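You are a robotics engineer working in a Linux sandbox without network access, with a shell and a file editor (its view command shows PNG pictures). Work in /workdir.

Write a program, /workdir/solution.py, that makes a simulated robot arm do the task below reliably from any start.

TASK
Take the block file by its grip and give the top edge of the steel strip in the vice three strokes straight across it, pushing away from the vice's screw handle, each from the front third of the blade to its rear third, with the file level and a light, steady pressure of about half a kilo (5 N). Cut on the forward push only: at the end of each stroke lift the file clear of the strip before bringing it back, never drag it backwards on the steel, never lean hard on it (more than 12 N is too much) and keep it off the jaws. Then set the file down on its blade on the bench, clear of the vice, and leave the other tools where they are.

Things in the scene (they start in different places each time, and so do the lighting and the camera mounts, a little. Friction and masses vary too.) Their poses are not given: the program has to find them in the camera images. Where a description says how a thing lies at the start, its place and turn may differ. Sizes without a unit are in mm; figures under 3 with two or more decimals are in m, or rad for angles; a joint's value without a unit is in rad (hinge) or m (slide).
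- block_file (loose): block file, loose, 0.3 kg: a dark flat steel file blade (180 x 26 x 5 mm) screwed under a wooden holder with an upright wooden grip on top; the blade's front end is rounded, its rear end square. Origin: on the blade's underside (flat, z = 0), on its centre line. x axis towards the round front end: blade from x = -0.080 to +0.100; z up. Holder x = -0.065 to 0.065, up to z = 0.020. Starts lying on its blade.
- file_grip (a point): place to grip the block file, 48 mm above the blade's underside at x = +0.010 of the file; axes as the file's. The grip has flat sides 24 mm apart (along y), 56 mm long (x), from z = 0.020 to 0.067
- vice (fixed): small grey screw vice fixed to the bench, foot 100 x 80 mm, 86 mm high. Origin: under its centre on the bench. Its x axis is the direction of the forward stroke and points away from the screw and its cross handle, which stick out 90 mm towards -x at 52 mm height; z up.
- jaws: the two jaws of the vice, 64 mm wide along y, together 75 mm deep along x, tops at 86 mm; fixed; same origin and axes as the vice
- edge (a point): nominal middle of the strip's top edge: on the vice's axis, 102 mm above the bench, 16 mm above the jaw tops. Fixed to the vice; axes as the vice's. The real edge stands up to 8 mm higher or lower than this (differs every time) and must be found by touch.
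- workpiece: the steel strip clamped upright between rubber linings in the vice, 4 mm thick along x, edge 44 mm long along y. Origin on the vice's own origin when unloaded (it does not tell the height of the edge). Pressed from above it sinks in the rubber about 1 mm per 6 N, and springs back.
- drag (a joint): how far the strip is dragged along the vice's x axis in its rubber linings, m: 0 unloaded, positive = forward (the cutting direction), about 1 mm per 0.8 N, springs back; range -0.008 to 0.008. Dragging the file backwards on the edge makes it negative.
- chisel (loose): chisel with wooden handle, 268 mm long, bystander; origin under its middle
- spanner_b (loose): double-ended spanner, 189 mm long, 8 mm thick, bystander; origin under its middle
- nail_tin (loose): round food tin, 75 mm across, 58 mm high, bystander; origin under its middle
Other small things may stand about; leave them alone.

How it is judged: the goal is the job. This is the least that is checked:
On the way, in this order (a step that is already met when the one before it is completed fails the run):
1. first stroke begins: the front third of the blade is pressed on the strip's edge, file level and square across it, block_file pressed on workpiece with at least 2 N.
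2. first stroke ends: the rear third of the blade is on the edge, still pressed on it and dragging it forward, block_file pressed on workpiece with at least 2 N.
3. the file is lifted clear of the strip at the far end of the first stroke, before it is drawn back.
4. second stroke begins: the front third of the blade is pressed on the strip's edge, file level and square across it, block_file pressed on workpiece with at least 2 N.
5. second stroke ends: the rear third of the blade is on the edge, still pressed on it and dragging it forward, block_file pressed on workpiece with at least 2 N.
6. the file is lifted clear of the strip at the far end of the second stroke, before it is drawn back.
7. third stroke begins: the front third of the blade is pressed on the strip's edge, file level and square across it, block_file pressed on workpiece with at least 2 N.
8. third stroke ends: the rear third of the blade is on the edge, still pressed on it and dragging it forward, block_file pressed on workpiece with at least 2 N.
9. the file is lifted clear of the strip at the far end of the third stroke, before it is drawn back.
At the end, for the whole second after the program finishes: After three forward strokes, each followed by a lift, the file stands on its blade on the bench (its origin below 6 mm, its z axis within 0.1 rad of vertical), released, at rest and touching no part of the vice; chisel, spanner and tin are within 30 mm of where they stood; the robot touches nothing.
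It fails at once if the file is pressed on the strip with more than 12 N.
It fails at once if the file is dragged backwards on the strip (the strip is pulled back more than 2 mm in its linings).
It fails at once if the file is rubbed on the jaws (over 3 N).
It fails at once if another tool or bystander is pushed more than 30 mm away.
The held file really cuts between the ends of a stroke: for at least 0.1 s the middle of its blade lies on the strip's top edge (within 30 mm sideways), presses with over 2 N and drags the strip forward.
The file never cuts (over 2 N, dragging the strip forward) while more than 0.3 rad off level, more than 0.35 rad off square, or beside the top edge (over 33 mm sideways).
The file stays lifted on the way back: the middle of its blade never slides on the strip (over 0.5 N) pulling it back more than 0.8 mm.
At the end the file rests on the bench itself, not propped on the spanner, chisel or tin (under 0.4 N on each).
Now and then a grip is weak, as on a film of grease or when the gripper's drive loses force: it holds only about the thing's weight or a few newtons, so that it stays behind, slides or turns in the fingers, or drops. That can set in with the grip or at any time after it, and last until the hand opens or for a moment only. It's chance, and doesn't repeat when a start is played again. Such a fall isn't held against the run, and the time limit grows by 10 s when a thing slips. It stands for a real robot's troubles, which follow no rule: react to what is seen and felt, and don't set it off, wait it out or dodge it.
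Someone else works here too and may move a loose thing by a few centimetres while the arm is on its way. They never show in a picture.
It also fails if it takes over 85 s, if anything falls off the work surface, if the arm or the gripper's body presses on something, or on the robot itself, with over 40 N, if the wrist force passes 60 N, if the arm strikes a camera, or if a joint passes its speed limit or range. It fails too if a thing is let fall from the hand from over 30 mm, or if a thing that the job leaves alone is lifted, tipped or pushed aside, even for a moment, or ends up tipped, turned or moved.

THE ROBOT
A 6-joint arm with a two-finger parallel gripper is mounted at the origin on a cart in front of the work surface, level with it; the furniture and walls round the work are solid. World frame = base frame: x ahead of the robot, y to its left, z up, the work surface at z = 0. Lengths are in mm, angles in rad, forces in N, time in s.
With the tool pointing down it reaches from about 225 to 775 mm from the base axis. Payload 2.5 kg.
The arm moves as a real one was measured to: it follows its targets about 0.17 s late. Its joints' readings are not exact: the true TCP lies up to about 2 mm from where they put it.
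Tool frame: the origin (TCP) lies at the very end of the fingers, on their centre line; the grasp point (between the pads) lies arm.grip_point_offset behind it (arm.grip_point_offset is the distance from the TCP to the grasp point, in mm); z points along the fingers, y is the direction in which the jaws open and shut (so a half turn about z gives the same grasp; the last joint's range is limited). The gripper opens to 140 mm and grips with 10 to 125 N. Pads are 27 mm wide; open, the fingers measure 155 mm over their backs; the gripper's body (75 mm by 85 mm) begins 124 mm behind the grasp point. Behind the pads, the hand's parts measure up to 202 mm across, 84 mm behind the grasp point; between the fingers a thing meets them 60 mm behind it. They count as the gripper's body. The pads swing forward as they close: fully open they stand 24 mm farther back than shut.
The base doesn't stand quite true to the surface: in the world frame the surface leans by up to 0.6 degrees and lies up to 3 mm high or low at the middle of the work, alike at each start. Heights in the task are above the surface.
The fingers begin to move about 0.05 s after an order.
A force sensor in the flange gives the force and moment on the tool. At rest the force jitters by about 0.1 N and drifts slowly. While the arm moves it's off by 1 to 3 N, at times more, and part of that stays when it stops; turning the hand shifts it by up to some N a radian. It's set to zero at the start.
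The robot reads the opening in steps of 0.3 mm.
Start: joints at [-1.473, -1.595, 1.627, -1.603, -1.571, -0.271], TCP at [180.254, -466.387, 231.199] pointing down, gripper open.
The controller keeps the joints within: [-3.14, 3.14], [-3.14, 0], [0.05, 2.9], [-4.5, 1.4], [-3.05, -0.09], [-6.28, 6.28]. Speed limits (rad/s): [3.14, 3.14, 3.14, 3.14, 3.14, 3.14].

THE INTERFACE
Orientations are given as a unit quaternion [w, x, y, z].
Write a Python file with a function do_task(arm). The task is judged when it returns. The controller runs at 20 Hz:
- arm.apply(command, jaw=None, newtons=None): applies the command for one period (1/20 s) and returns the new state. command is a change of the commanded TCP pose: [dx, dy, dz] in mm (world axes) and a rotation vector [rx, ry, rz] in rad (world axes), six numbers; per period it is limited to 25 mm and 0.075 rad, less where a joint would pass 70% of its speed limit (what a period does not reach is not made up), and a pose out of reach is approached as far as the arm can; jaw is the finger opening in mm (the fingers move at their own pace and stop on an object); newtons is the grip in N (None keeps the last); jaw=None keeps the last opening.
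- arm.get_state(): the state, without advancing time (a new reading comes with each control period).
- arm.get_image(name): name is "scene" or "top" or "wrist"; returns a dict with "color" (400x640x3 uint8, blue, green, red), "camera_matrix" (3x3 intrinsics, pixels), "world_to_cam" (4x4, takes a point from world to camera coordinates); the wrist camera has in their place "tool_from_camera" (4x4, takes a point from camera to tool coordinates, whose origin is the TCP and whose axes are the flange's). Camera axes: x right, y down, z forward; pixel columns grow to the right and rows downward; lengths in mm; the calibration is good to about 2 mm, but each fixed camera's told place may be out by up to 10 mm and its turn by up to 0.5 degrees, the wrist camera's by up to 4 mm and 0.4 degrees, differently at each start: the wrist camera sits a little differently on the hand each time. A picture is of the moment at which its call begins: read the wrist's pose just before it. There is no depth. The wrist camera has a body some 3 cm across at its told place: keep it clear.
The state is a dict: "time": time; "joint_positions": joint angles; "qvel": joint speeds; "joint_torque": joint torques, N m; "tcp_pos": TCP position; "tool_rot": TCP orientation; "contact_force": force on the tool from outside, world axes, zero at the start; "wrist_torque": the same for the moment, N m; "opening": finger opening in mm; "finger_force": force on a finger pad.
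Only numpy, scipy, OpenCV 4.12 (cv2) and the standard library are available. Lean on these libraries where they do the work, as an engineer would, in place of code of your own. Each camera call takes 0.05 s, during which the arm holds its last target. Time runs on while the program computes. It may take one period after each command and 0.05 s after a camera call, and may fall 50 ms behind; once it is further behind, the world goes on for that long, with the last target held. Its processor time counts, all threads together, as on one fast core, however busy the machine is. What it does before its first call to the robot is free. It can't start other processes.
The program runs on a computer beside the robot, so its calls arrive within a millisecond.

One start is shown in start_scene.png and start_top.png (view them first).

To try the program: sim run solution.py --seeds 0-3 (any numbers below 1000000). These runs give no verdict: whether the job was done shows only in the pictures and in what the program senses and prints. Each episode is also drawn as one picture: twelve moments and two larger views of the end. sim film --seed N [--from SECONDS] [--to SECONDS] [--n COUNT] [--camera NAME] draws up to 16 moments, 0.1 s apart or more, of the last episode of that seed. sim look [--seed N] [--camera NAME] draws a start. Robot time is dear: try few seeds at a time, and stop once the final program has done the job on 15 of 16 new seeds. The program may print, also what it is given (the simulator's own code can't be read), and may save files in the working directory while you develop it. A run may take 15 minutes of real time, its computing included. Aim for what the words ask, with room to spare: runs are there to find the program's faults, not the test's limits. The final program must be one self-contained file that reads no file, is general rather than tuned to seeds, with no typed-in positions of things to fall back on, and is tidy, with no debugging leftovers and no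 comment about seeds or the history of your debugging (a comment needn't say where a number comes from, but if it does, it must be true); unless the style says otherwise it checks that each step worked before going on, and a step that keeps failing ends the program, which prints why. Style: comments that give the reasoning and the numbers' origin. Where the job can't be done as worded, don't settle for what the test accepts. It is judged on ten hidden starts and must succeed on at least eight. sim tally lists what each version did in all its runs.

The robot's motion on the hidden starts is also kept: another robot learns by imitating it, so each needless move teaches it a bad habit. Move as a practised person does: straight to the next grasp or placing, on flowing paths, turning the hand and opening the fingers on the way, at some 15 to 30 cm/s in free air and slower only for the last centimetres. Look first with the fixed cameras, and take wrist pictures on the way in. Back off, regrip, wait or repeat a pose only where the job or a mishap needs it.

View /workdir/start_scene.png

View /workdir/start_top.png

```bash
cd /workdir; ls -la; sim --help; nproc; python3 -c "import cv2,scipy,sys;print(cv2.__version__,scipy.__version__,sys.version)"
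```

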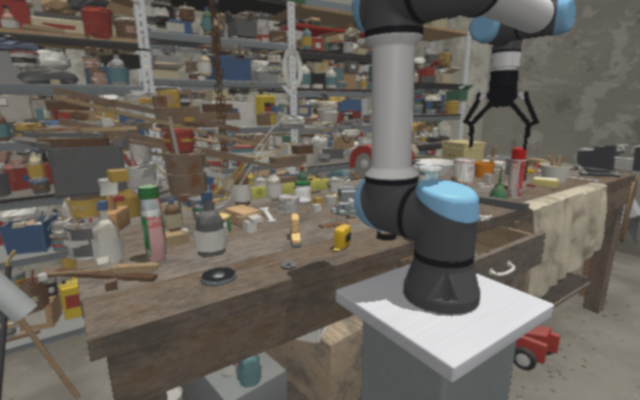

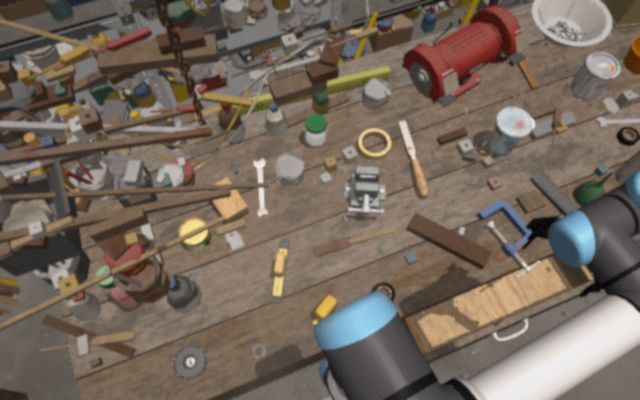

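```text
total 720
drwxr-xr-x  3 agent agent   4096 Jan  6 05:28 .
drwxr-xr-x 23 root  root    4096 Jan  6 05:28 ..
drwxr-xr-x  2 agent agent   4096 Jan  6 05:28 pics
-rw-r--r--  1 agent agent 304660 Jan  1  1970 start_scene.png
-rw-r--r--  1 agent agent 415263 Jan  1  1970 start_top.png
usage: sim [-h] {run,look,film,tally} ...

positional arguments:
  {run,look,film,tally}

options:
  -h, --help            show this help message and exit
4
4.12.0 1.16.1 3.13.15 (main, Aug  5 2026, 12:25:43) [GCC 15.3.0]
```

```bash
cd /workdir; for c in run look film tally; do sim $c --help; done; ls pics; sim look --seed 1 --camera top; sim look --seed 1 --camera wrist; ls pics
```

```text
usage: sim run [-h] [--seeds SEEDS] [--film] program

positional arguments:
  program

options:
  -h, --help     show this help message and exit
  --seeds SEEDS
  --film
usage: sim look [-h] [--seed SEED] [--camera CAMERA]

options:
  -h, --help       show this help message and exit
  --seed SEED
  --camera CAMERA
usage: sim film [-h] [--seed SEED] [--from START] [--to STOP] [--n N]
                [--camera CAMERA]

options:
  -h, --help       show this help message and exit
  --seed SEED
  --from START
  --to STOP
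  --n N
  --camera CAMERA
usage: sim tally [-h] [program]

positional arguments:
  program

options:
  -h, --help  show this help message and exit
picture: /workdir/pics/look_1.png
picture: /workdir/pics/look_2.png
look_1.png
look_2.png
```

View /workdir/pics/look_1.png

View /workdir/pics/look_2.png

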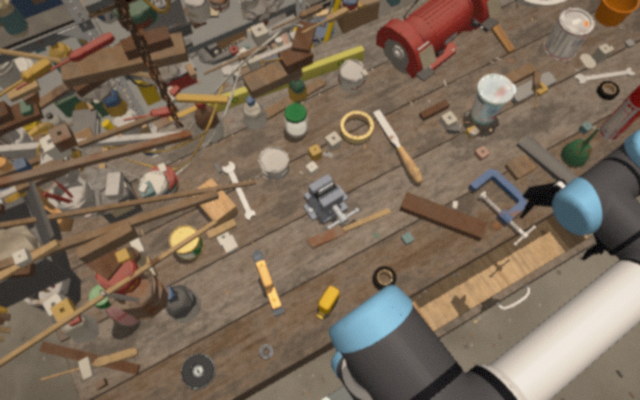

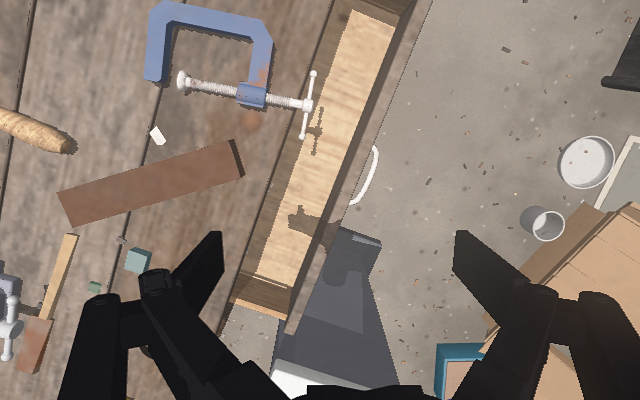

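```bash
cd /workdir; mkdir -p dev data; cat > dev/grab.py <<'E'
import pickle,time,numpy as np,os
def do_task(arm):
    d={'state':arm.get_state()}
    for n in ('top','scene','wrist'): d[n]=arm.get_image(n)
    k=len([f for f in os.listdir('/workdir/data') if f.startswith('g')])
    name='/workdir/data/g%d.pkl'%(time.time_ns()%10**12)
    pickle.dump(d,open(name,'wb'))
    np.set_printoptions(precision=3,suppress=True)
    print(name, arm.grip_point_offset)
    if k==0:
        print(d['state'])
        for n in ('top','scene','wrist'): print({a:b for a,b in d[n].items() if a!='color'})
E
time sim run dev/grab.py --seeds 0; time sim run dev/grab.py --seeds 1-11; ls data pics
```

```text
seed 0: ran (1.45 s)
  peaks (forces smoothed over 0.04 s; joint_speed as a share of its limit): {'wrist_N': 0.03, 'joint_speed': 0.0}
  printed:
    /workdir/data/g382921022049.pkl 18.8
    {'time': 0.0, 'joint_positions': array([-1.473, -1.595,  1.627, -1.604, -1.571, -0.271]), 'qvel': array([ 0.001, -0.001, -0.003, -0.001, -0.003,  0.   ]), 'joint_torque': array([  0.031, -22.659, -23.702,  -2.644,  -0.003,   0.004]), 'tcp_pos': array([ 180.254, -466.387,  231.199]), 'tool_rot': array([ 0.   ,  0.825, -0.565, -0.   ]), 'contact_force': array([0., 0., 0.]), 'wrist_torque': array([-0.   , -0.001,  0.   ]), 'finger_force': 0.0, 'opening': 140.13}
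    {'camera_matrix': array([[510.633,   0.   , 319.452],
           [  0.   , 510.633, 202.287],
           [  0.   ,   0.   ,   1.   ]]), 'world_to_cam': array([[  -0.435,   -0.9  ,    0.006,  180.435],
           [  -0.819,    0.393,   -0.419,  549.211],
           [   0.375,   -0.187,   -0.908, 1161.311],
           [   0.   ,    0.   ,    0.   ,    1.   ]])}
    {'camera_matrix': array([[368.94 ,   0.   , 320.206],
           [  0.   , 368.94 , 198.47 ],
           [  0.   ,   0.   ,   1.   ]]), 'world_to_cam': array([[ -0.587,  -0.809,  -0.027, 230.984],
           [ -0.172,   0.157,  -0.973, 191.564],
           [  0.791,  -0.567,  -0.231, 742.675],
           [  0.   ,   0.   ,   0.   ,   1.   ]])}
    {'camera_matrix': array([[350.091,   0.   , 318.327],
           [  0.   , 350.091, 198.525],
           [  0.   ,   0.   ,   1.   ]]), 'tool_from_camera': array([[   0.   ,   -0.971,   -0.24 ,   81.313],
           [   1.   ,    0.   ,    0.   ,  -14.323],
           [  -0.   ,   -0.24 ,    0.971, -222.966],
           [   0.   ,    0.   ,    0.   ,    1.   ]])}
1 run
seed 1: ran (1.45 s)
  peaks (forces smoothed over 0.04 s; joint_speed as a share of its limit): {'wrist_N': 0.03, 'joint_speed': 0.0}
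  printed:
    /workdir/data/g386688741194.pkl 18.8
seed 2: ran (1.45 s)
  peaks (forces smoothed over 0.04 s; joint_speed as a share of its limit): {'wrist_N': 0.03, 'joint_speed': 0.0}
  printed:
    /workdir/data/g388064996648.pkl 18.8
seed 3: ran (1.45 s)
  peaks (forces smoothed over 0.04 s; joint_speed as a share of its limit): {'wrist_N': 0.03, 'joint_speed': 0.0}
  printed:
    /workdir/data/g387899405920.pkl 18.8
seed 4: ran (1.45 s)
  peaks (forces smoothed over 0.04 s; joint_speed as a share of its limit): {'wrist_N': 0.03, 'joint_speed': 0.0}
  printed:
    /workdir/data/g388677315016.pkl 18.8
seed 5: ran (1.45 s)
  peaks (forces smoothed over 0.04 s; joint_speed as a share of its limit): {'wrist_N': 0.03, 'joint_speed': 0.0}
  printed:
    /workdir/data/g392328067387.pkl 18.8
seed 6: ran (1.45 s)
  peaks (forces smoothed over 0.04 s; joint_speed as a share of its limit): {'wrist_N': 0.03, 'joint_speed': 0.0}
  printed:
    /workdir/data/g393153226608.pkl 18.8
seed 7: ran (1.45 s)
  peaks (forces smoothed over 0.04 s; joint_speed as a share of its limit): {'wrist_N': 0.03, 'joint_speed': 0.0}
  printed:
    /workdir/data/g393387582895.pkl 18.8
seed 8: ran (1.45 s)
  peaks (forces smoothed over 0.04 s; joint_speed as a share of its limit): {'wrist_N': 0.03, 'joint_speed': 0.0}
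  printed:
    /workdir/data/g394356476448.pkl 18.8
seed 9: ran (1.45 s)
  peaks (forces smoothed over 0.04 s; joint_speed as a share of its limit): {'wrist_N': 0.03, 'joint_speed': 0.0}
  printed:
    /workdir/data/g397017213441.pkl 18.8
seed 10: ran (1.45 s)
  peaks (forces smoothed over 0.04 s; joint_speed as a share of its limit): {'wrist_N': 0.03, 'joint_speed': 0.0}
  printed:
    /workdir/data/g397472993957.pkl 18.8
seed 11: ran (1.45 s)
  peaks (forces smoothed over 0.04 s; joint_speed as a share of its limit): {'wrist_N': 0.03, 'joint_speed': 0.0}
  printed:
    /workdir/data/g397732419823.pkl 18.8
11 run
data:
g382921022049.pkl
g386688741194.pkl
g387899405920.pkl
g388064996648.pkl
g388677315016.pkl
g392328067387.pkl
g393153226608.pkl
g393387582895.pkl
g394356476448.pkl
g397017213441.pkl
g397472993957.pkl
g397732419823.pkl

pics:
look_1.png
look_2.png

real	0m4.090s
user	0m0.023s
sys	0m0.004s

real	0m14.776s
user	0m0.022s
sys	0m0.005s
```

```bash
cd /workdir/data; i=0; for n in 382921022049 386688741194 388064996648 387899405920 388677315016 392328067387 393153226608 393387582895 394356476448 397017213441 397472993957 397732419823; do mv g$n.pkl s$i.pkl; i=$((i+1)); done; cd ..
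cat > dev/ortho.py <<'E'
import pickle,numpy as np,cv2
def ortho(im,z,x0,x1,y0,y1,s):
    K=im['camera_matrix'];T=im['world_to_cam']
    # row: x decreasing, col: y decreasing
    A=np.array([[0,-1/s,x1],[-1/s,0,y1],[0,0,z],[0,0,1]])
    H=K@T[:3]@A
    return cv2.warpPerspective(im['color'],H,(int((y1-y0)*s),int((x1-x0)*s)),flags=cv2.INTER_CUBIC|cv2.WARP_INVERSE_MAP)
if __name__=='__main__':
  t=[]
  for i in range(12):
    d=pickle.load(open(f'data/s{i}.pkl','rb'))
    o=ortho(d['top'],0,200,850,-450,450,1)
    for x in range(200,850,100): cv2.putText(o,str(x),(0,850-x),0,.4,(0,255,255))
    for y in range(-400,450,100): cv2.putText(o,'|'+str(y),(450-y,10),0,.4,(0,255,255))
    t.append(o)
    T=d['top']['world_to_cam'];print(np.linalg.inv(T)[:3,3].round(),d['top']['camera_matrix'][0,0],np.linalg.inv(d['scene']['world_to_cam'])[:3,3].round(),d['wrist']['tool_from_camera'][:3,2:].T.round(3).tolist(),d['wrist']['camera_matrix'][0,0])
  for k in range(3): cv2.imwrite(f'pics/o{k}.png',np.vstack([np.hstack(t[4*k:4*k+2]),np.hstack(t[4*k+2:4*k+4])]))
E
python3 dev/ortho.py
```

View /workdir/pics/o0.png

View /workdir/pics/o1.png

View /workdir/pics/o2.png

```text
[  93.  163. 1284.] 510.6330364162424 [-419.  578.  364.] [[-0.24, 0.0, 0.971], [81.313, -14.323, -222.966]] 350.09051241722256
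[  88.  154. 1276.] 510.6330364162424 [-401.  597.  363.] [[-0.24, 0.0, 0.971], [81.313, -14.327, -222.965]] 350.09051241722256
[  78.  145. 1309.] 510.6330364162424 [-425.  581.  369.] [[-0.24, 0.0, 0.971], [81.313, -14.337, -222.961]] 350.09051241722256
[  92.  145. 1303.] 510.6330364162424 [-414.  593.  373.] [[-0.24, 0.0, 0.971], [81.314, -14.327, -222.966]] 350.09051241722256
[  91.  152. 1271.] 510.6330364162424 [-408.  603.  388.] [[-0.24, 0.0, 0.971], [81.313, -14.325, -222.965]] 350.09051241722256
[  67.  151. 1302.] 510.6330364162424 [-410.  608.  363.] [[-0.24, 0.0, 0.971], [81.313, -14.334, -222.962]] 350.09051241722256
[  73.  134. 1306.] 510.6330364162424 [-400.  609.  389.] [[-0.24, 0.0, 0.971], [81.314, -14.327, -222.965]] 350.09051241722256
[  88.  161. 1274.] 510.6330364162424 [-434.  588.  358.] [[-0.24, 0.0, 0.971], [81.315, -14.327, -222.967]] 350.09051241722256
[  65.  156. 1298.] 510.6330364162424 [-432.  599.  381.] [[-0.24, 0.0, 0.971], [81.314, -14.337, -222.963]] 350.09051241722256
[  67.  149. 1302.] 510.6330364162424 [-425.  612.  362.] [[-0.24, 0.0, 0.971], [81.309, -14.331, -222.957]] 350.09051241722256
[  79.  145. 1307.] 510.6330364162424 [-432.  602.  362.] [[-0.24, 0.0, 0.971], [81.312, -14.326, -222.964]] 350.09051241722256
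[  65.  150. 1275.] 510.6330364162424 [-432.  602.  382.] [[-0.24, 0.0, 0.971], [81.314, -14.336, -222.962]] 350.09051241722256
```

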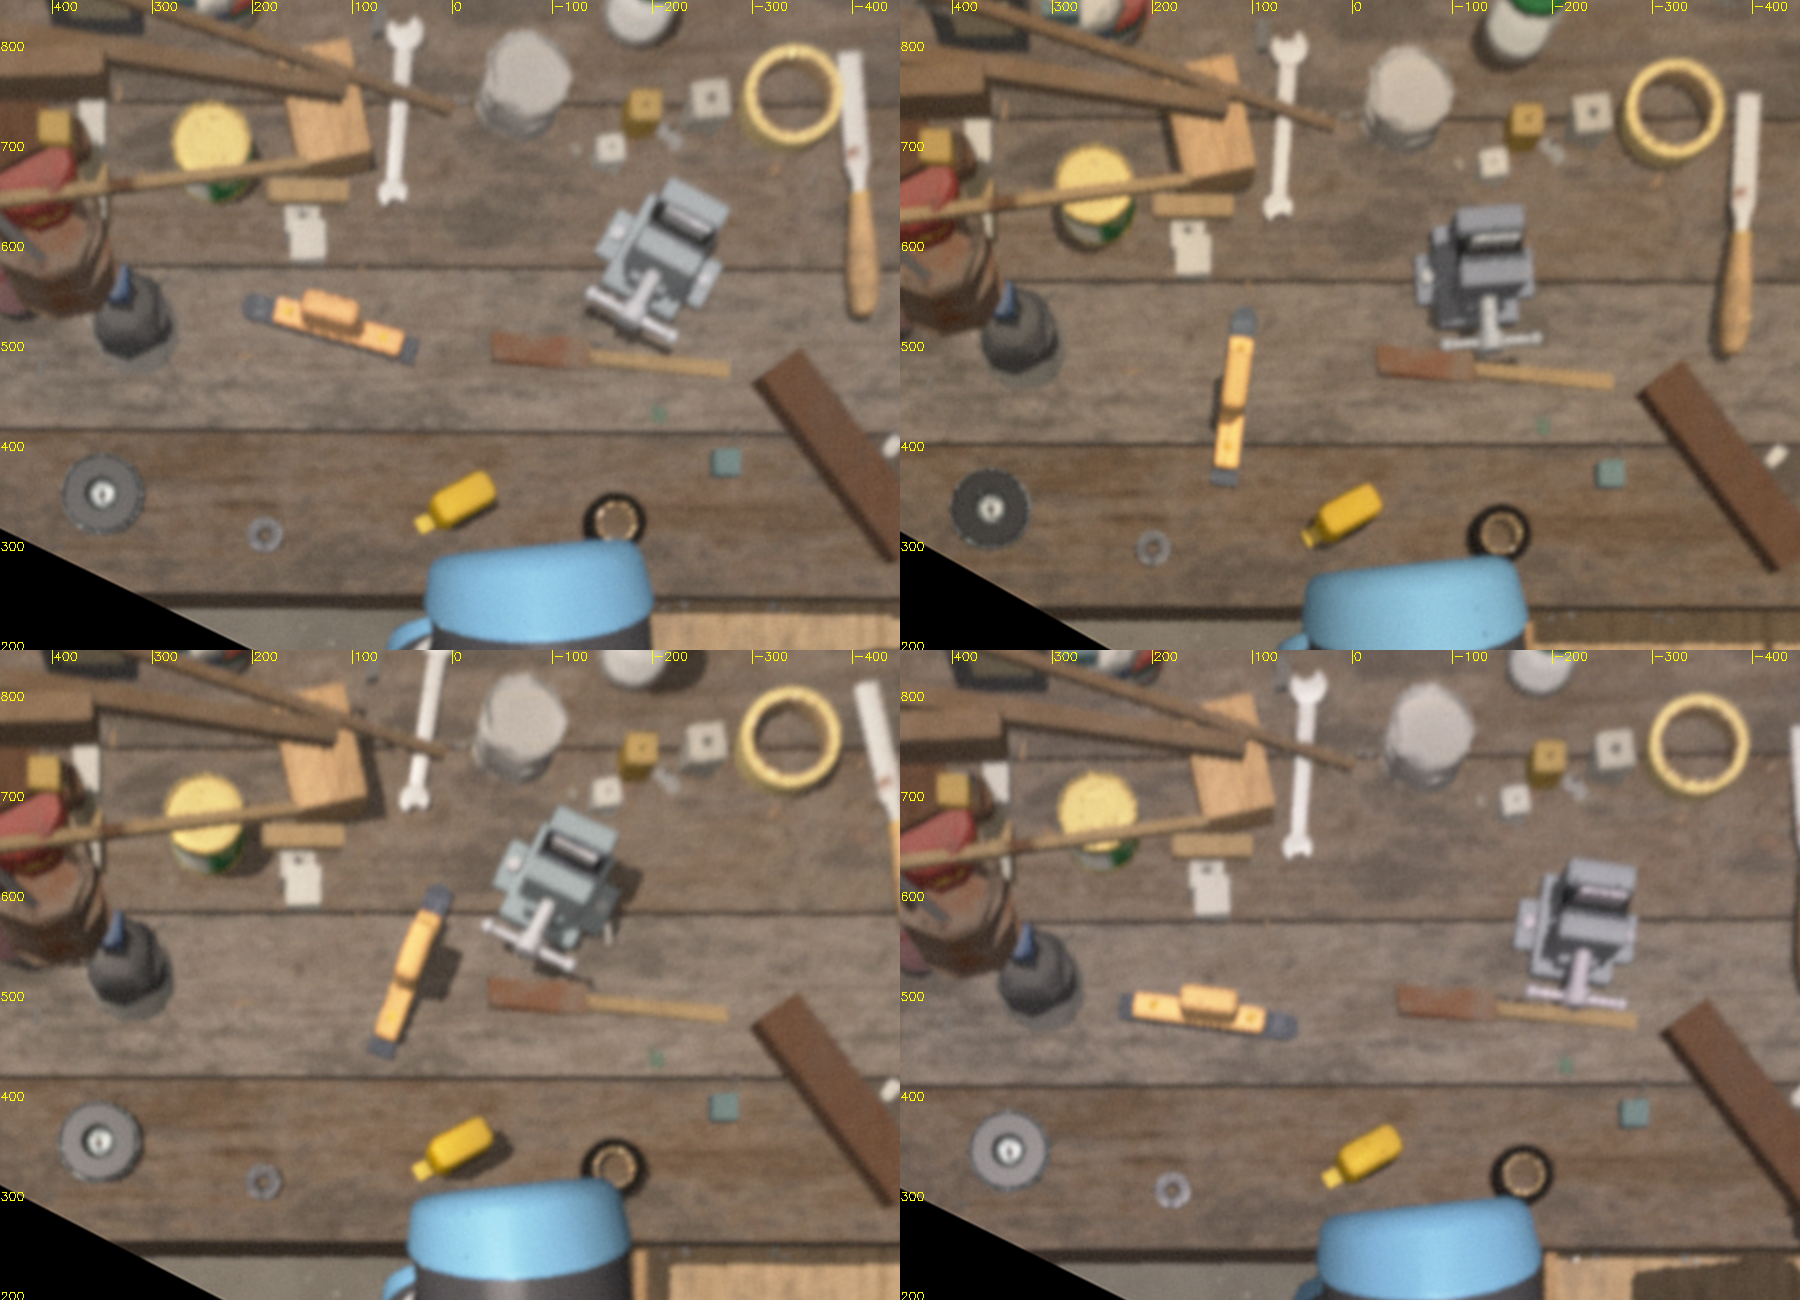

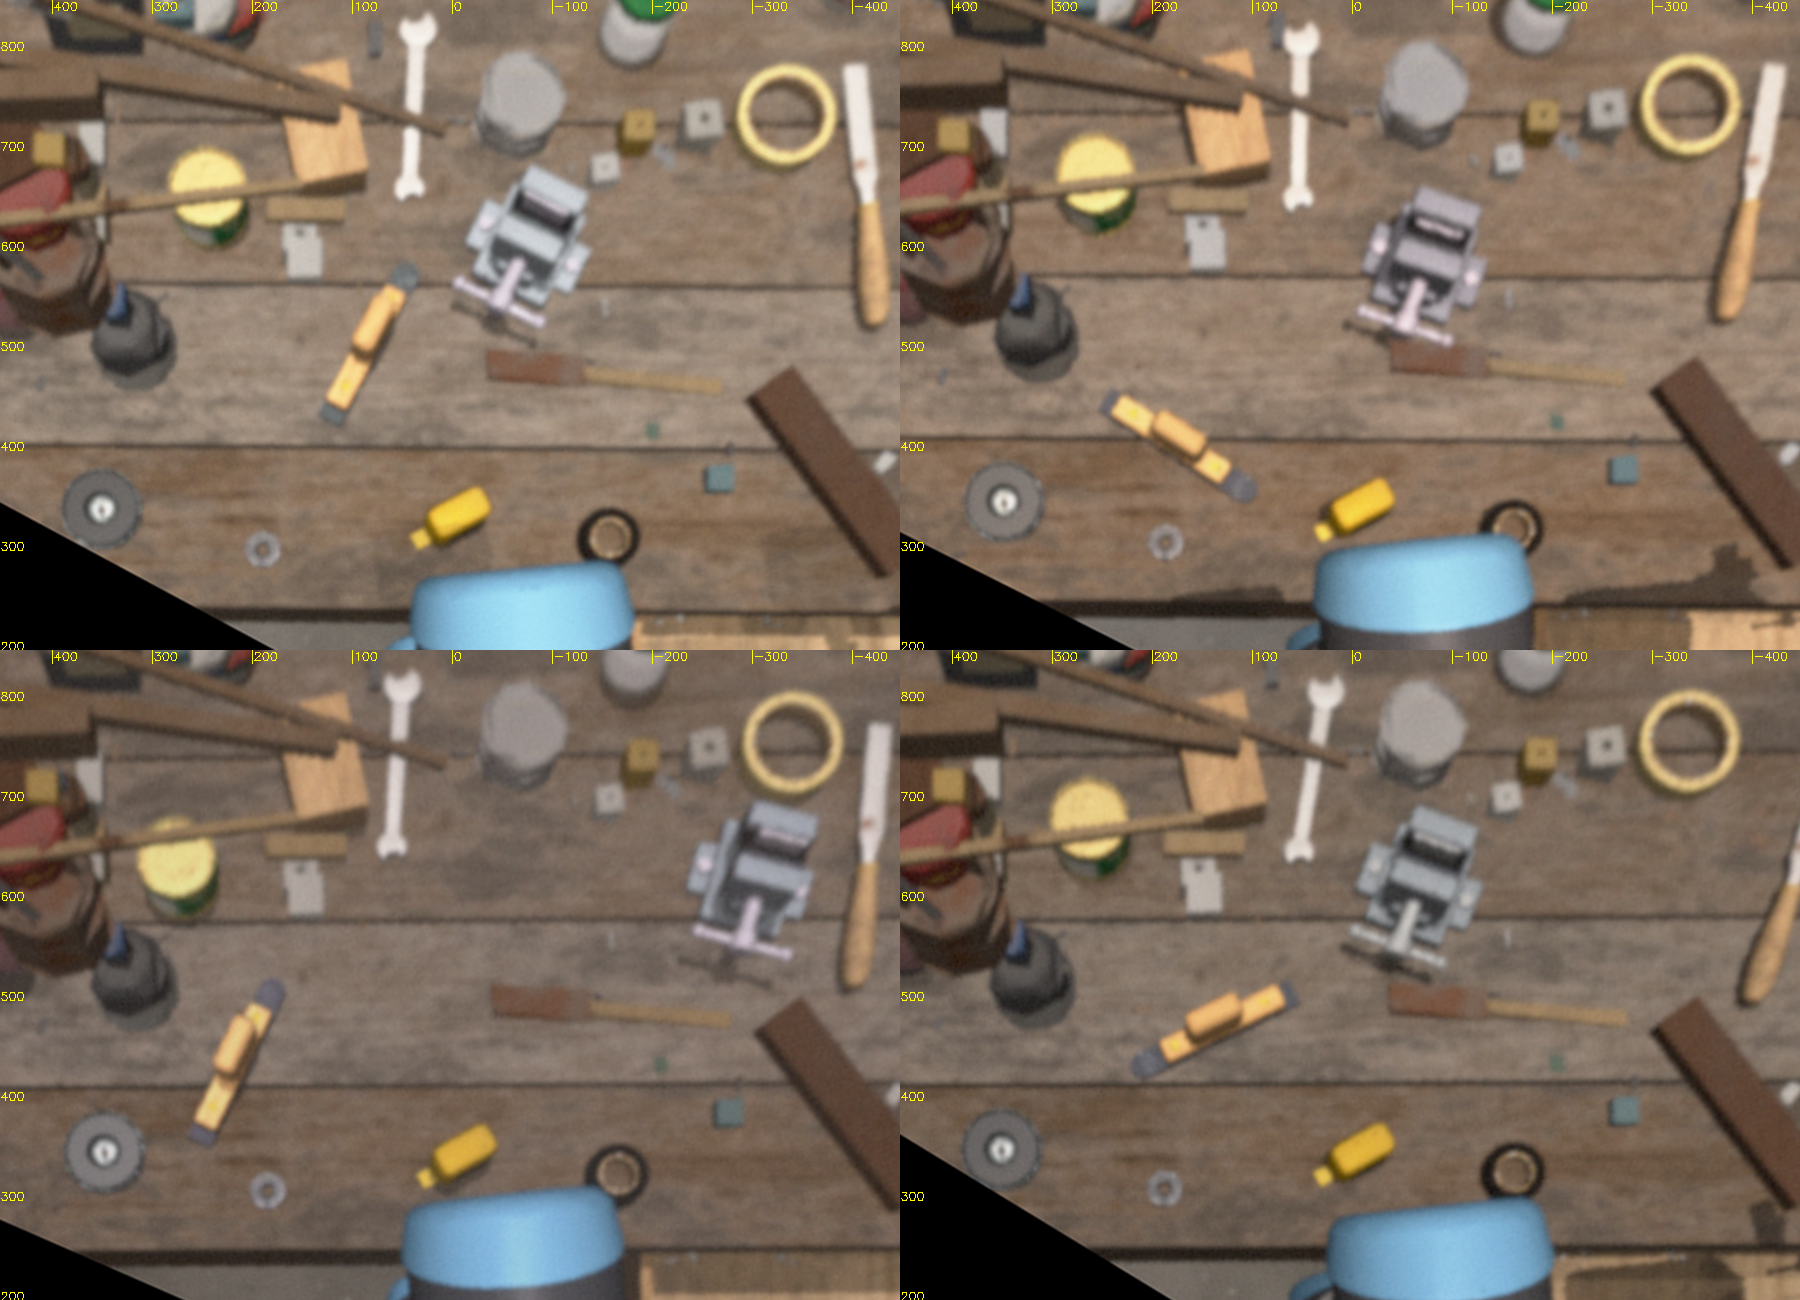

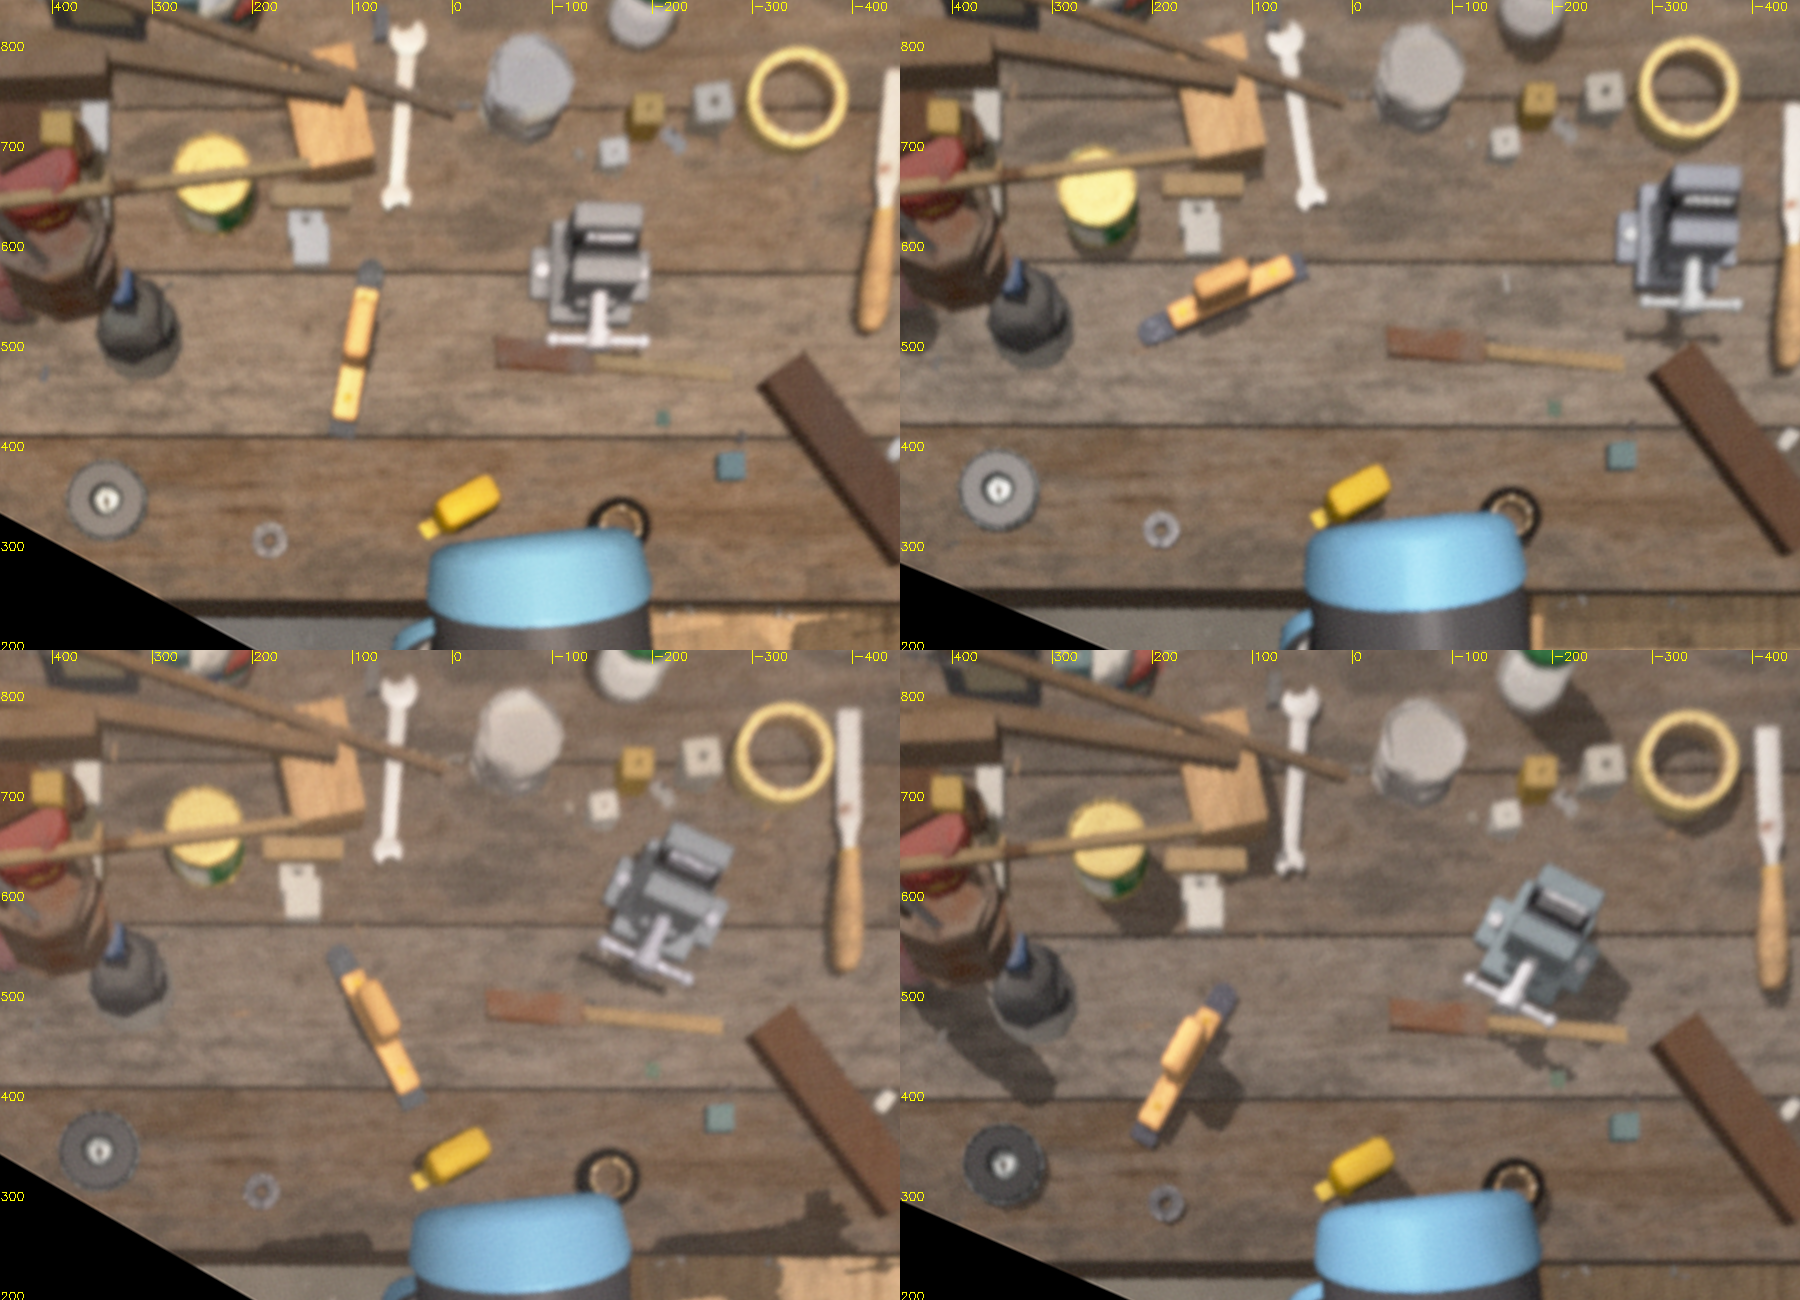

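```bash
cd /workdir; cat > dev/explore.py <<'E'
import pickle,numpy as np
from scipy.spatial.transform import Rotation as R
def rot(s): q=s['tool_rot']; return R.from_quat([q[1],q[2],q[3],q[0]])
def down(y): return R.from_euler('z',y)*R.from_euler('x',np.pi)
def do_task(arm):
    s=arm.get_state(); P=s['tcp_pos'].copy(); Q=rot(s); log=[]; pics=[]
    def go(p,yaw,T,wait=8):
        nonlocal P,Q
        p0=P.copy();q0=Q;rv=(down(yaw)*q0.inv()).as_rotvec();n=int(T*20)
        for i in range(1,n+wait+1):
            u=min(i/n,1);u=u**3*(10-15*u+6*u*u)
            pn=p0+(np.array(p)-p0)*u;qn=R.from_rotvec(rv*u)*q0
            s=arm.apply(np.r_[pn-P,(qn*Q.inv()).as_rotvec()]);P=pn;Q=qn;log.append((s,P.copy()))
    def snap():
        s=arm.get_state();pics.append((s,arm.get_image('wrist')))
    go([380,-250,230],-1.2,2);snap()
    go([560,-190,200],-0.5,2);snap()
    go([560,-190,130],-0.5,1);snap()
    go([560,-190,130],-2.07,2);snap()
    go([480,-150,130],-0.5,2);snap()
    go([480,0,200],-1.2,2);snap()
    go([515,120,160],-1.8,1.5);snap()
    go([515,120,90],-1.8,1);snap()
    pickle.dump((log,pics),open('/workdir/data/ex0.pkl','wb'))
E
sim run dev/explore.py --seeds 0; python3 -c "
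import pickle,cv2,numpy as np
log,p=pickle.load(open('data/ex0.pkl','rb'))
im=[x[1]['color'] for x in p]
cv2.imwrite('pics/a.png',np.vstack([np.hstack(im[i:i+2]) for i in range(0,8,2)]))
np.set_printoptions(precision=2,suppress=True,linewidth=200)
for s,P in log[::3]: print(round(s['time'],2),P,s['tcp_pos']-P,s['contact_force'],s['wrist_torque'])
"; python3 -c "import matplotlib"
```

View /workdir/pics/a.png

```text
seed 0: ran (18.4 s)
  peaks (forces smoothed over 0.04 s; joint_speed as a share of its limit): {'wrist_N': 0.57, 'joint_speed': 0.46}
seed 0 drawn, picture: /workdir/pics/film_13_0.png
1 run
0.05 [ 180.28 -466.35  231.2 ] [-0.03 -0.03  0.  ] [-0.05 -0.01  0.01] [-0.  0. -0.]
0.2 [ 181.96 -464.53  231.19] [-1.51 -1.64  0.  ] [-0.6  -0.06 -0.21] [-0.03  0.02 -0.01]
0.35 [ 188.35 -457.62  231.15] [-5.85 -6.33 -0.  ] [-0.51  0.16  0.29] [-0.05  0.05  0.  ]
0.5 [ 200.93 -443.99  231.07] [-12.   -13.    -0.03] [-0.62 -0.65  0.1 ] [-0.07  0.06  0.  ]
0.65 [ 219.74 -423.61  230.96] [-18.43 -20.17   0.08] [-0.89  0.18  0.18] [-0.05  0.07 -0.  ]
0.8 [ 243.66 -397.7   230.82] [-23.9  -26.36   0.14] [-1.04 -0.28 -0.31] [-0.07  0.05  0.  ]
0.95 [ 270.78 -368.32  230.66] [-27.53 -30.62   0.2 ] [-0.93 -1.03 -0.46] [-0.03  0.05  0.  ]
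1.1 [ 298.73 -338.04  230.49] [-28.82 -32.27   0.23] [-0.28 -0.15 -0.37] [-0.    0.02 -0.  ]
1.25 [ 325.03 -309.55  230.33] [-27.62 -31.08   0.25] [-0.44 -0.1   0.05] [ 0. -0.  0.]
1.4 [ 347.43 -285.29  230.2 ] [-24.12 -27.15   0.2 ] [-0.03  1.23 -0.45] [ 0.04 -0.01 -0.  ]
1.55 [ 364.24 -267.08  230.09] [-18.78 -21.09   0.16] [ 0.    0.71 -0.02] [ 0.05 -0.04  0.  ]
1.7 [ 374.68 -255.76  230.03] [-12.42 -13.89   0.11] [ 0.02  0.2  -0.2 ] [ 0.05 -0.03 -0.01]
1.85 [ 379.25 -250.81  230.  ] [-6.24 -6.94  0.06] [ 0.47  0.39 -0.36] [ 0.05 -0.04 -0.  ]
2.0 [ 380. -250.  230.] [-1.85 -2.04  0.02] [-0.07  0.09 -0.08] [ 0.04 -0.02 -0.  ]
2.15 [ 380. -250.  230.] [-0.34 -0.37  0.  ] [-0.38  0.22 -0.63] [ 0.01  0.   -0.  ]
2.3 [ 380. -250.  230.] [-0.06 -0.06 -0.  ] [-0.62  0.19 -0.34] [0.01 0.02 0.  ]
2.5 [ 380.03 -249.99  230.  ] [-0.03 -0.02  0.  ] [-0.57  0.02 -0.09] [-0.    0.02  0.  ]
2.65 [ 381.54 -249.49  229.74] [-1.36 -0.46  0.23] [-0.23  0.   -0.4 ] [-0.01  0.03 -0.  ]
2.8 [ 387.29 -247.57  228.78] [-5.25 -1.77  0.89] [-0.37 -0.17 -0.33] [-0.02  0.06 -0.01]
2.95 [ 398.63 -243.79  226.89] [-10.8   -3.66   1.83] [-0.79  0.08  0.38] [-0.02  0.06 -0.  ]
3.1 [ 415.58 -238.14  224.07] [-16.7   -5.69   2.86] [-0.99  0.63  0.28] [-0.02  0.09  0.  ]
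3.25 [ 437.14 -230.95  220.48] [-21.79  -7.48   3.75] [-1.85 -0.17  0.35] [-0.    0.09  0.  ]
3.4 [ 461.58 -222.81  216.4 ] [-25.25  -8.73   4.38] [-3.18 -0.24  0.42] [0.01 0.12 0.  ]
3.55 [ 486.76 -214.41  212.21] [-26.55  -9.22   4.63] [-3.13 -0.56 -0.68] [0.   0.13 0.01]
3.7 [ 510.46 -206.51  208.26] [-25.5   -8.87   4.45] [-4.18 -0.4   0.18] [-0.    0.13  0.02]
3.85 [ 530.65 -199.78  204.89] [-22.26  -7.73   3.88] [-4.46 -0.44  0.22] [-0.01  0.14  0.03]
4.0 [ 545.79 -194.74  202.37] [-17.29  -5.98   2.98] [-6.22  0.1  -0.34] [-0.01  0.15  0.03]
4.15 [ 555.21 -191.6   200.8 ] [-11.41  -3.91   1.92] [-6.07 -0.75 -0.22] [-0.    0.17  0.04]
4.3 [ 559.32 -190.23  200.11] [-5.74 -1.94  0.92] [-6.16 -0.97 -0.09] [-0.02  0.17  0.04]
4.45 [ 560. -190.  200.] [-1.71 -0.56  0.24] [-6.4  -0.82 -0.33] [-0.03  0.19  0.04]
4.6 [ 560. -190.  200.] [-0.33 -0.1   0.02] [-6.71 -0.92  0.01] [-0.04  0.22  0.04]
4.75 [ 560. -190.  200.] [-0.06 -0.01 -0.  ] [-6.98 -1.3   0.28] [-0.04  0.24  0.04]
4.95 [ 560.   -190.    199.92] [-0.01  0.    0.08] [-6.96 -0.96 -0.09] [-0.05  0.24  0.05]
5.1 [ 560.   -190.    195.95] [ 0.03 -0.02  3.6 ] [-7.18 -1.12  0.1 ] [-0.04  0.24  0.05]
5.25 [ 560.   -190.    183.54] [ 0.09 -0.05 11.48] [-6.87 -1.93  0.73] [-0.04  0.22  0.03]
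5.4 [ 560. -190.  165.] [ 0.17 -0.1  18.21] [-7.05 -0.65 -0.26] [-0.04  0.24  0.03]
5.55 [ 560.   -190.    146.46] [ 0.17 -0.1  19.38] [-6.62 -0.61  1.15] [-0.03  0.22  0.04]
5.7 [ 560.   -190.    134.05] [ 0.07 -0.05 14.26] [-6.65 -1.1   0.01] [-0.03  0.22  0.04]
5.85 [ 560.   -190.    130.08] [-0.05  0.03  6.04] [-6.46 -1.05 -0.41] [-0.03  0.22  0.05]
6.0 [ 560. -190.  130.] [-0.05  0.03  1.24] [-6.22 -0.68  0.18] [-0.04  0.22  0.03]
6.15 [ 560. -190.  130.] [-0.02  0.01  0.21] [-6.47 -0.84 -0.05] [-0.03  0.22  0.04]
6.3 [ 560. -190.  130.] [-0.   -0.    0.03] [-6.65 -0.87  0.01] [-0.03  0.22  0.05]
6.5 [ 560. -190.  130.] [ 0. -0.  0.] [-6.48 -0.67  0.08] [-0.03  0.22  0.04]
6.65 [ 560. -190.  130.] [-0. -0. -0.] [-6.45 -0.9  -0.03] [-0.03  0.22  0.04]
6.8 [ 560. -190.  130.] [-0. -0. -0.] [-6.58 -0.75  0.23] [-0.03  0.23  0.04]
6.95 [ 560. -190.  130.] [-0. -0. -0.] [-5.86 -0.52  0.62] [-0.02  0.2   0.02]
7.1 [ 560. -190.  130.] [-0. -0. -0.] [-4.29  0.35  0.68] [0.01 0.15 0.03]
7.25 [ 560. -190.  130.] [-0. -0. -0.] [-3.02  0.24 -0.42] [-0.01  0.09  0.01]
7.4 [ 560. -190.  130.] [-0. -0. -0.] [-0.91  0.3   0.95] [0.   0.02 0.01]
7.55 [ 560. -190.  130.] [-0. -0. -0.] [1.61 0.09 0.25] [-0.01 -0.05 -0.  ]
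7.7 [ 560. -190.  130.] [-0. -0. -0.] [ 2.98 -0.8  -0.19] [-0.03 -0.12 -0.01]
7.85 [ 560. -190.  130.] [-0. -0. -0.] [ 4.94 -2.1   0.41] [-0.08 -0.17 -0.  ]
8.0 [ 560. -190.  130.] [-0. -0. -0.] [ 5.12 -3.15  0.38] [-0.11 -0.19  0.  ]
8.15 [ 560. -190.  130.] [-0. -0. -0.] [ 5.76 -4.08  0.29] [-0.14 -0.2   0.01]
8.3 [ 560. -190.  130.] [-0. -0. -0.] [ 6.61 -4.46  0.28] [-0.15 -0.21  0.  ]
8.45 [ 560. -190.  130.] [-0. -0. -0.] [ 6.39 -4.41  0.63] [-0.17 -0.22  0.01]
8.6 [ 560. -190.  130.] [-0. -0. -0.] [ 6.57 -4.6   0.34] [-0.16 -0.23  0.01]
8.75 [ 560. -190.  130.] [-0. -0. -0.] [ 6.46 -4.61  0.1 ] [-0.17 -0.24  0.01]
8.95 [ 559.7  -189.85  130.  ] [ 0.28 -0.14 -0.  ] [ 6.26 -4.56  0.34] [-0.16 -0.23  0.01]
9.1 [ 557.87 -188.94  130.  ] [ 1.64 -0.86 -0.01] [ 6.36 -4.56  0.12] [-0.18 -0.22  0.02]
9.25 [ 553.69 -186.84  130.  ] [ 3.93 -1.99 -0.02] [ 6.6 -4.4  0.3] [-0.16 -0.23  0.01]
9.4 [ 546.95 -183.48  130.  ] [ 6.56 -3.29 -0.03] [ 5.7  -4.05  0.46] [-0.14 -0.22 -0.01]
9.55 [ 537.98 -178.99  130.  ] [ 8.99 -4.51 -0.01] [ 5.53 -2.73 -0.3 ] [-0.11 -0.19  0.  ]
9.7 [ 527.45 -173.73  130.  ] [10.8  -5.41  0.02] [ 4.35 -1.58 -0.19] [-0.06 -0.15  0.  ]
9.85 [ 516.26 -168.13  130.  ] [11.7  -5.87  0.04] [ 2.39 -0.73  0.45] [-0.02 -0.09 -0.01]
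10.0 [ 505.4 -162.7  130. ] [11.59 -5.81  0.07] [ 0.38  0.73 -0.57] [-0.01 -0.01  0.  ]
10.15 [ 495.81 -157.91  130.  ] [10.47 -5.24  0.08] [-1.59  0.99 -0.59] [0.01 0.06 0.  ]
10.3 [ 488.28 -154.14  130.  ] [ 8.48 -4.25  0.08] [-3.39 -0.36  0.44] [0.   0.13 0.01]
10.45 [ 483.24 -151.62  130.  ] [ 5.96 -2.98  0.06] [-5.13  0.29 -0.48] [-0.    0.19  0.03]
10.6 [ 480.68 -150.34  130.  ] [ 3.34 -1.66  0.04] [-5.42 -0.93  0.27] [-0.02  0.22  0.02]
10.75 [ 480.01 -150.01  130.  ] [ 1.23 -0.61  0.03] [-6.68 -1.14  0.17] [-0.03  0.24  0.03]
10.9 [ 480. -150.  130.] [ 0.26 -0.13  0.02] [-6.21 -0.94  0.08] [-0.03  0.22  0.03]
11.05 [ 480. -150.  130.] [ 0.05 -0.02  0.01] [-6.24 -1.02 -0.23] [-0.04  0.21  0.04]
11.2 [ 480. -150.  130.] [ 0.01 -0.01  0.  ] [-6.34 -1.09 -0.27] [-0.04  0.22  0.03]
11.4 [ 480.   -149.44  130.26] [ 0.01 -0.5  -0.25] [-6.58 -1.26 -0.05] [-0.05  0.22  0.03]
11.55 [ 480.   -146.01  131.86] [-0.04 -3.07 -1.47] [-6.27 -1.04 -0.21] [-0.06  0.23  0.05]
11.7 [ 480.   -138.16  135.52] [-0.02 -7.38 -3.48] [-6.47 -1.68 -0.23] [-0.07  0.22  0.03]
11.85 [ 480.   -125.54  141.42] [ -0.01 -12.31  -5.79] [-6.46 -1.76  0.01] [-0.08  0.21  0.03]
12.0 [ 480.   -108.72  149.26] [  0.04 -16.86  -7.91] [-5.44 -1.54 -0.68] [-0.07  0.19  0.04]
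12.15 [480.   -88.97 158.48] [  0.12 -20.24  -9.47] [-4.1  -0.84 -0.46] [-0.06  0.16  0.03]
12.3 [480.   -67.98 168.28] [  0.19 -21.95 -10.25] [-4.45 -0.07 -0.6 ] [-0.02  0.13  0.02]
12.45 [480.   -47.62 177.78] [  0.23 -21.73 -10.13] [-4.33  0.    0.54] [0.   0.11 0.01]
12.6 [480.   -29.65 186.16] [  0.24 -19.61  -9.13] [-1.93  0.81  0.38] [0.02 0.07 0.  ]
12.75 [480.   -15.53 192.75] [  0.21 -15.9   -7.39] [-2.38 -0.02  0.62] [0.04 0.05 0.  ]
12.9 [480.    -6.08 197.16] [  0.15 -11.16  -5.17] [-1.04  0.33 -0.3 ] [ 0.03  0.04 -0.01]
13.05 [480.    -1.28 199.4 ] [ 0.09 -6.24 -2.88] [-0.3  -0.03  0.11] [0.04 0.02 0.  ]
13.2 [480.    -0.02 199.99] [ 0.04 -2.28 -1.04] [-0.23  0.09  0.26] [ 0.02  0.   -0.  ]
13.35 [480.   0. 200.] [ 0.02 -0.47 -0.21] [-0.27 -0.17  0.13] [ 0.    0.01 -0.  ]
13.5 [480.   0. 200.] [ 0.   -0.08 -0.04] [-0.45 -0.01 -0.1 ] [-0.    0.02 -0.01]
13.65 [480.   0. 200.] [-0.   -0.01 -0.01] [-0.43  0.13 -0.18] [-0.01  0.01  0.01]
13.85 [480.3    1.03 199.66] [-0.28 -0.96  0.32] [-0.44 -0.11 -0.02] [-0.01  0.01 -0.01]
14.0 [482.03   6.95 197.68] [-1.53 -5.36  1.79] [-0.04 -0.06  0.4 ] [-0.04  0.01  0.  ]
14.15 [485.71  19.57 193.48] [ -3.41 -11.97   4.  ] [-0.08  0.13  0.16] [-0.06  0.01 -0.  ]
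14.3 [491.11  38.09 187.3 ] [ -5.2  -18.34   6.11] [ 0.68 -0.37  0.38] [-0.06 -0.   -0.01]
14.45 [497.5  60.  180. ] [ -6.32 -22.48   7.51] [ 1.3  -0.65 -0.14] [-0.05 -0.04 -0.  ]
14.6 [503.89  81.91 172.7 ] [ -6.51 -23.28   7.77] [ 2.55 -0.65  0.24] [-0.05 -0.09 -0.  ]
14.75 [509.29 100.43 166.52] [ -5.73 -20.49   6.83] [ 3.27 -1.69  0.05] [-0.03 -0.12  0.  ]
14.9 [512.97 113.05 162.32] [ -4.17 -14.82   4.92] [ 3.53 -2.13 -0.42] [-0.04 -0.14 -0.  ]
15.05 [514.7  118.97 160.34] [-2.28 -7.94  2.61] [ 4.42 -2.63  0.54] [-0.04 -0.18 -0.01]
15.2 [515. 120. 160.] [-0.73 -2.42  0.78] [ 4.88 -2.71  0.13] [-0.06 -0.18 -0.01]
15.35 [515. 120. 160.] [-0.15 -0.45  0.13] [ 4.94 -2.98 -0.03] [-0.09 -0.17 -0.01]
15.5 [515. 120. 160.] [-0.03 -0.07  0.01] [ 4.88 -3.06 -0.14] [-0.1  -0.16 -0.  ]
15.7 [515.   120.   159.92] [-0.   -0.01  0.08] [ 4.75 -2.91  0.01] [-0.11 -0.17  0.  ]
15.85 [515.   120.   155.95] [ 0.04 -0.    3.59] [ 4.67 -2.71  0.36] [-0.1  -0.16 -0.  ]
16.0 [515.   120.   143.54] [ 0.11  0.   11.45] [ 4.94 -2.58  1.13] [-0.09 -0.17 -0.  ]
16.15 [515. 120. 125.] [ 0.21 -0.   18.19] [ 5.32 -2.59  0.1 ] [-0.09 -0.17  0.01]
16.3 [515.   120.   106.46] [ 0.2  -0.   19.31] [ 5.18 -3.19 -0.02] [-0.1  -0.16 -0.  ]
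16.45 [515.   120.    94.05] [ 0.09 -0.   14.25] [ 4.59 -2.93 -0.15] [-0.08 -0.18  0.  ]
16.6 [515.   120.    90.08] [-0.06 -0.01  6.07] [ 4.76 -2.61 -0.04] [-0.09 -0.18  0.  ]
16.75 [515. 120.  90.] [-0.07 -0.01  1.25] [ 4.7  -2.27  0.02] [-0.08 -0.18  0.01]
16.9 [515. 120.  90.] [-0.02 -0.    0.22] [ 5.33 -2.5   0.27] [-0.09 -0.18  0.01]
17.05 [515. 120.  90.] [-0.01 -0.    0.03] [ 5.14 -2.83  0.26] [-0.09 -0.18  0.  ]
Traceback (most recent call last):
  File "<string>", line 1, in <module>
    import matplotlib
ModuleNotFoundError: No module named 'matplotlib'
```

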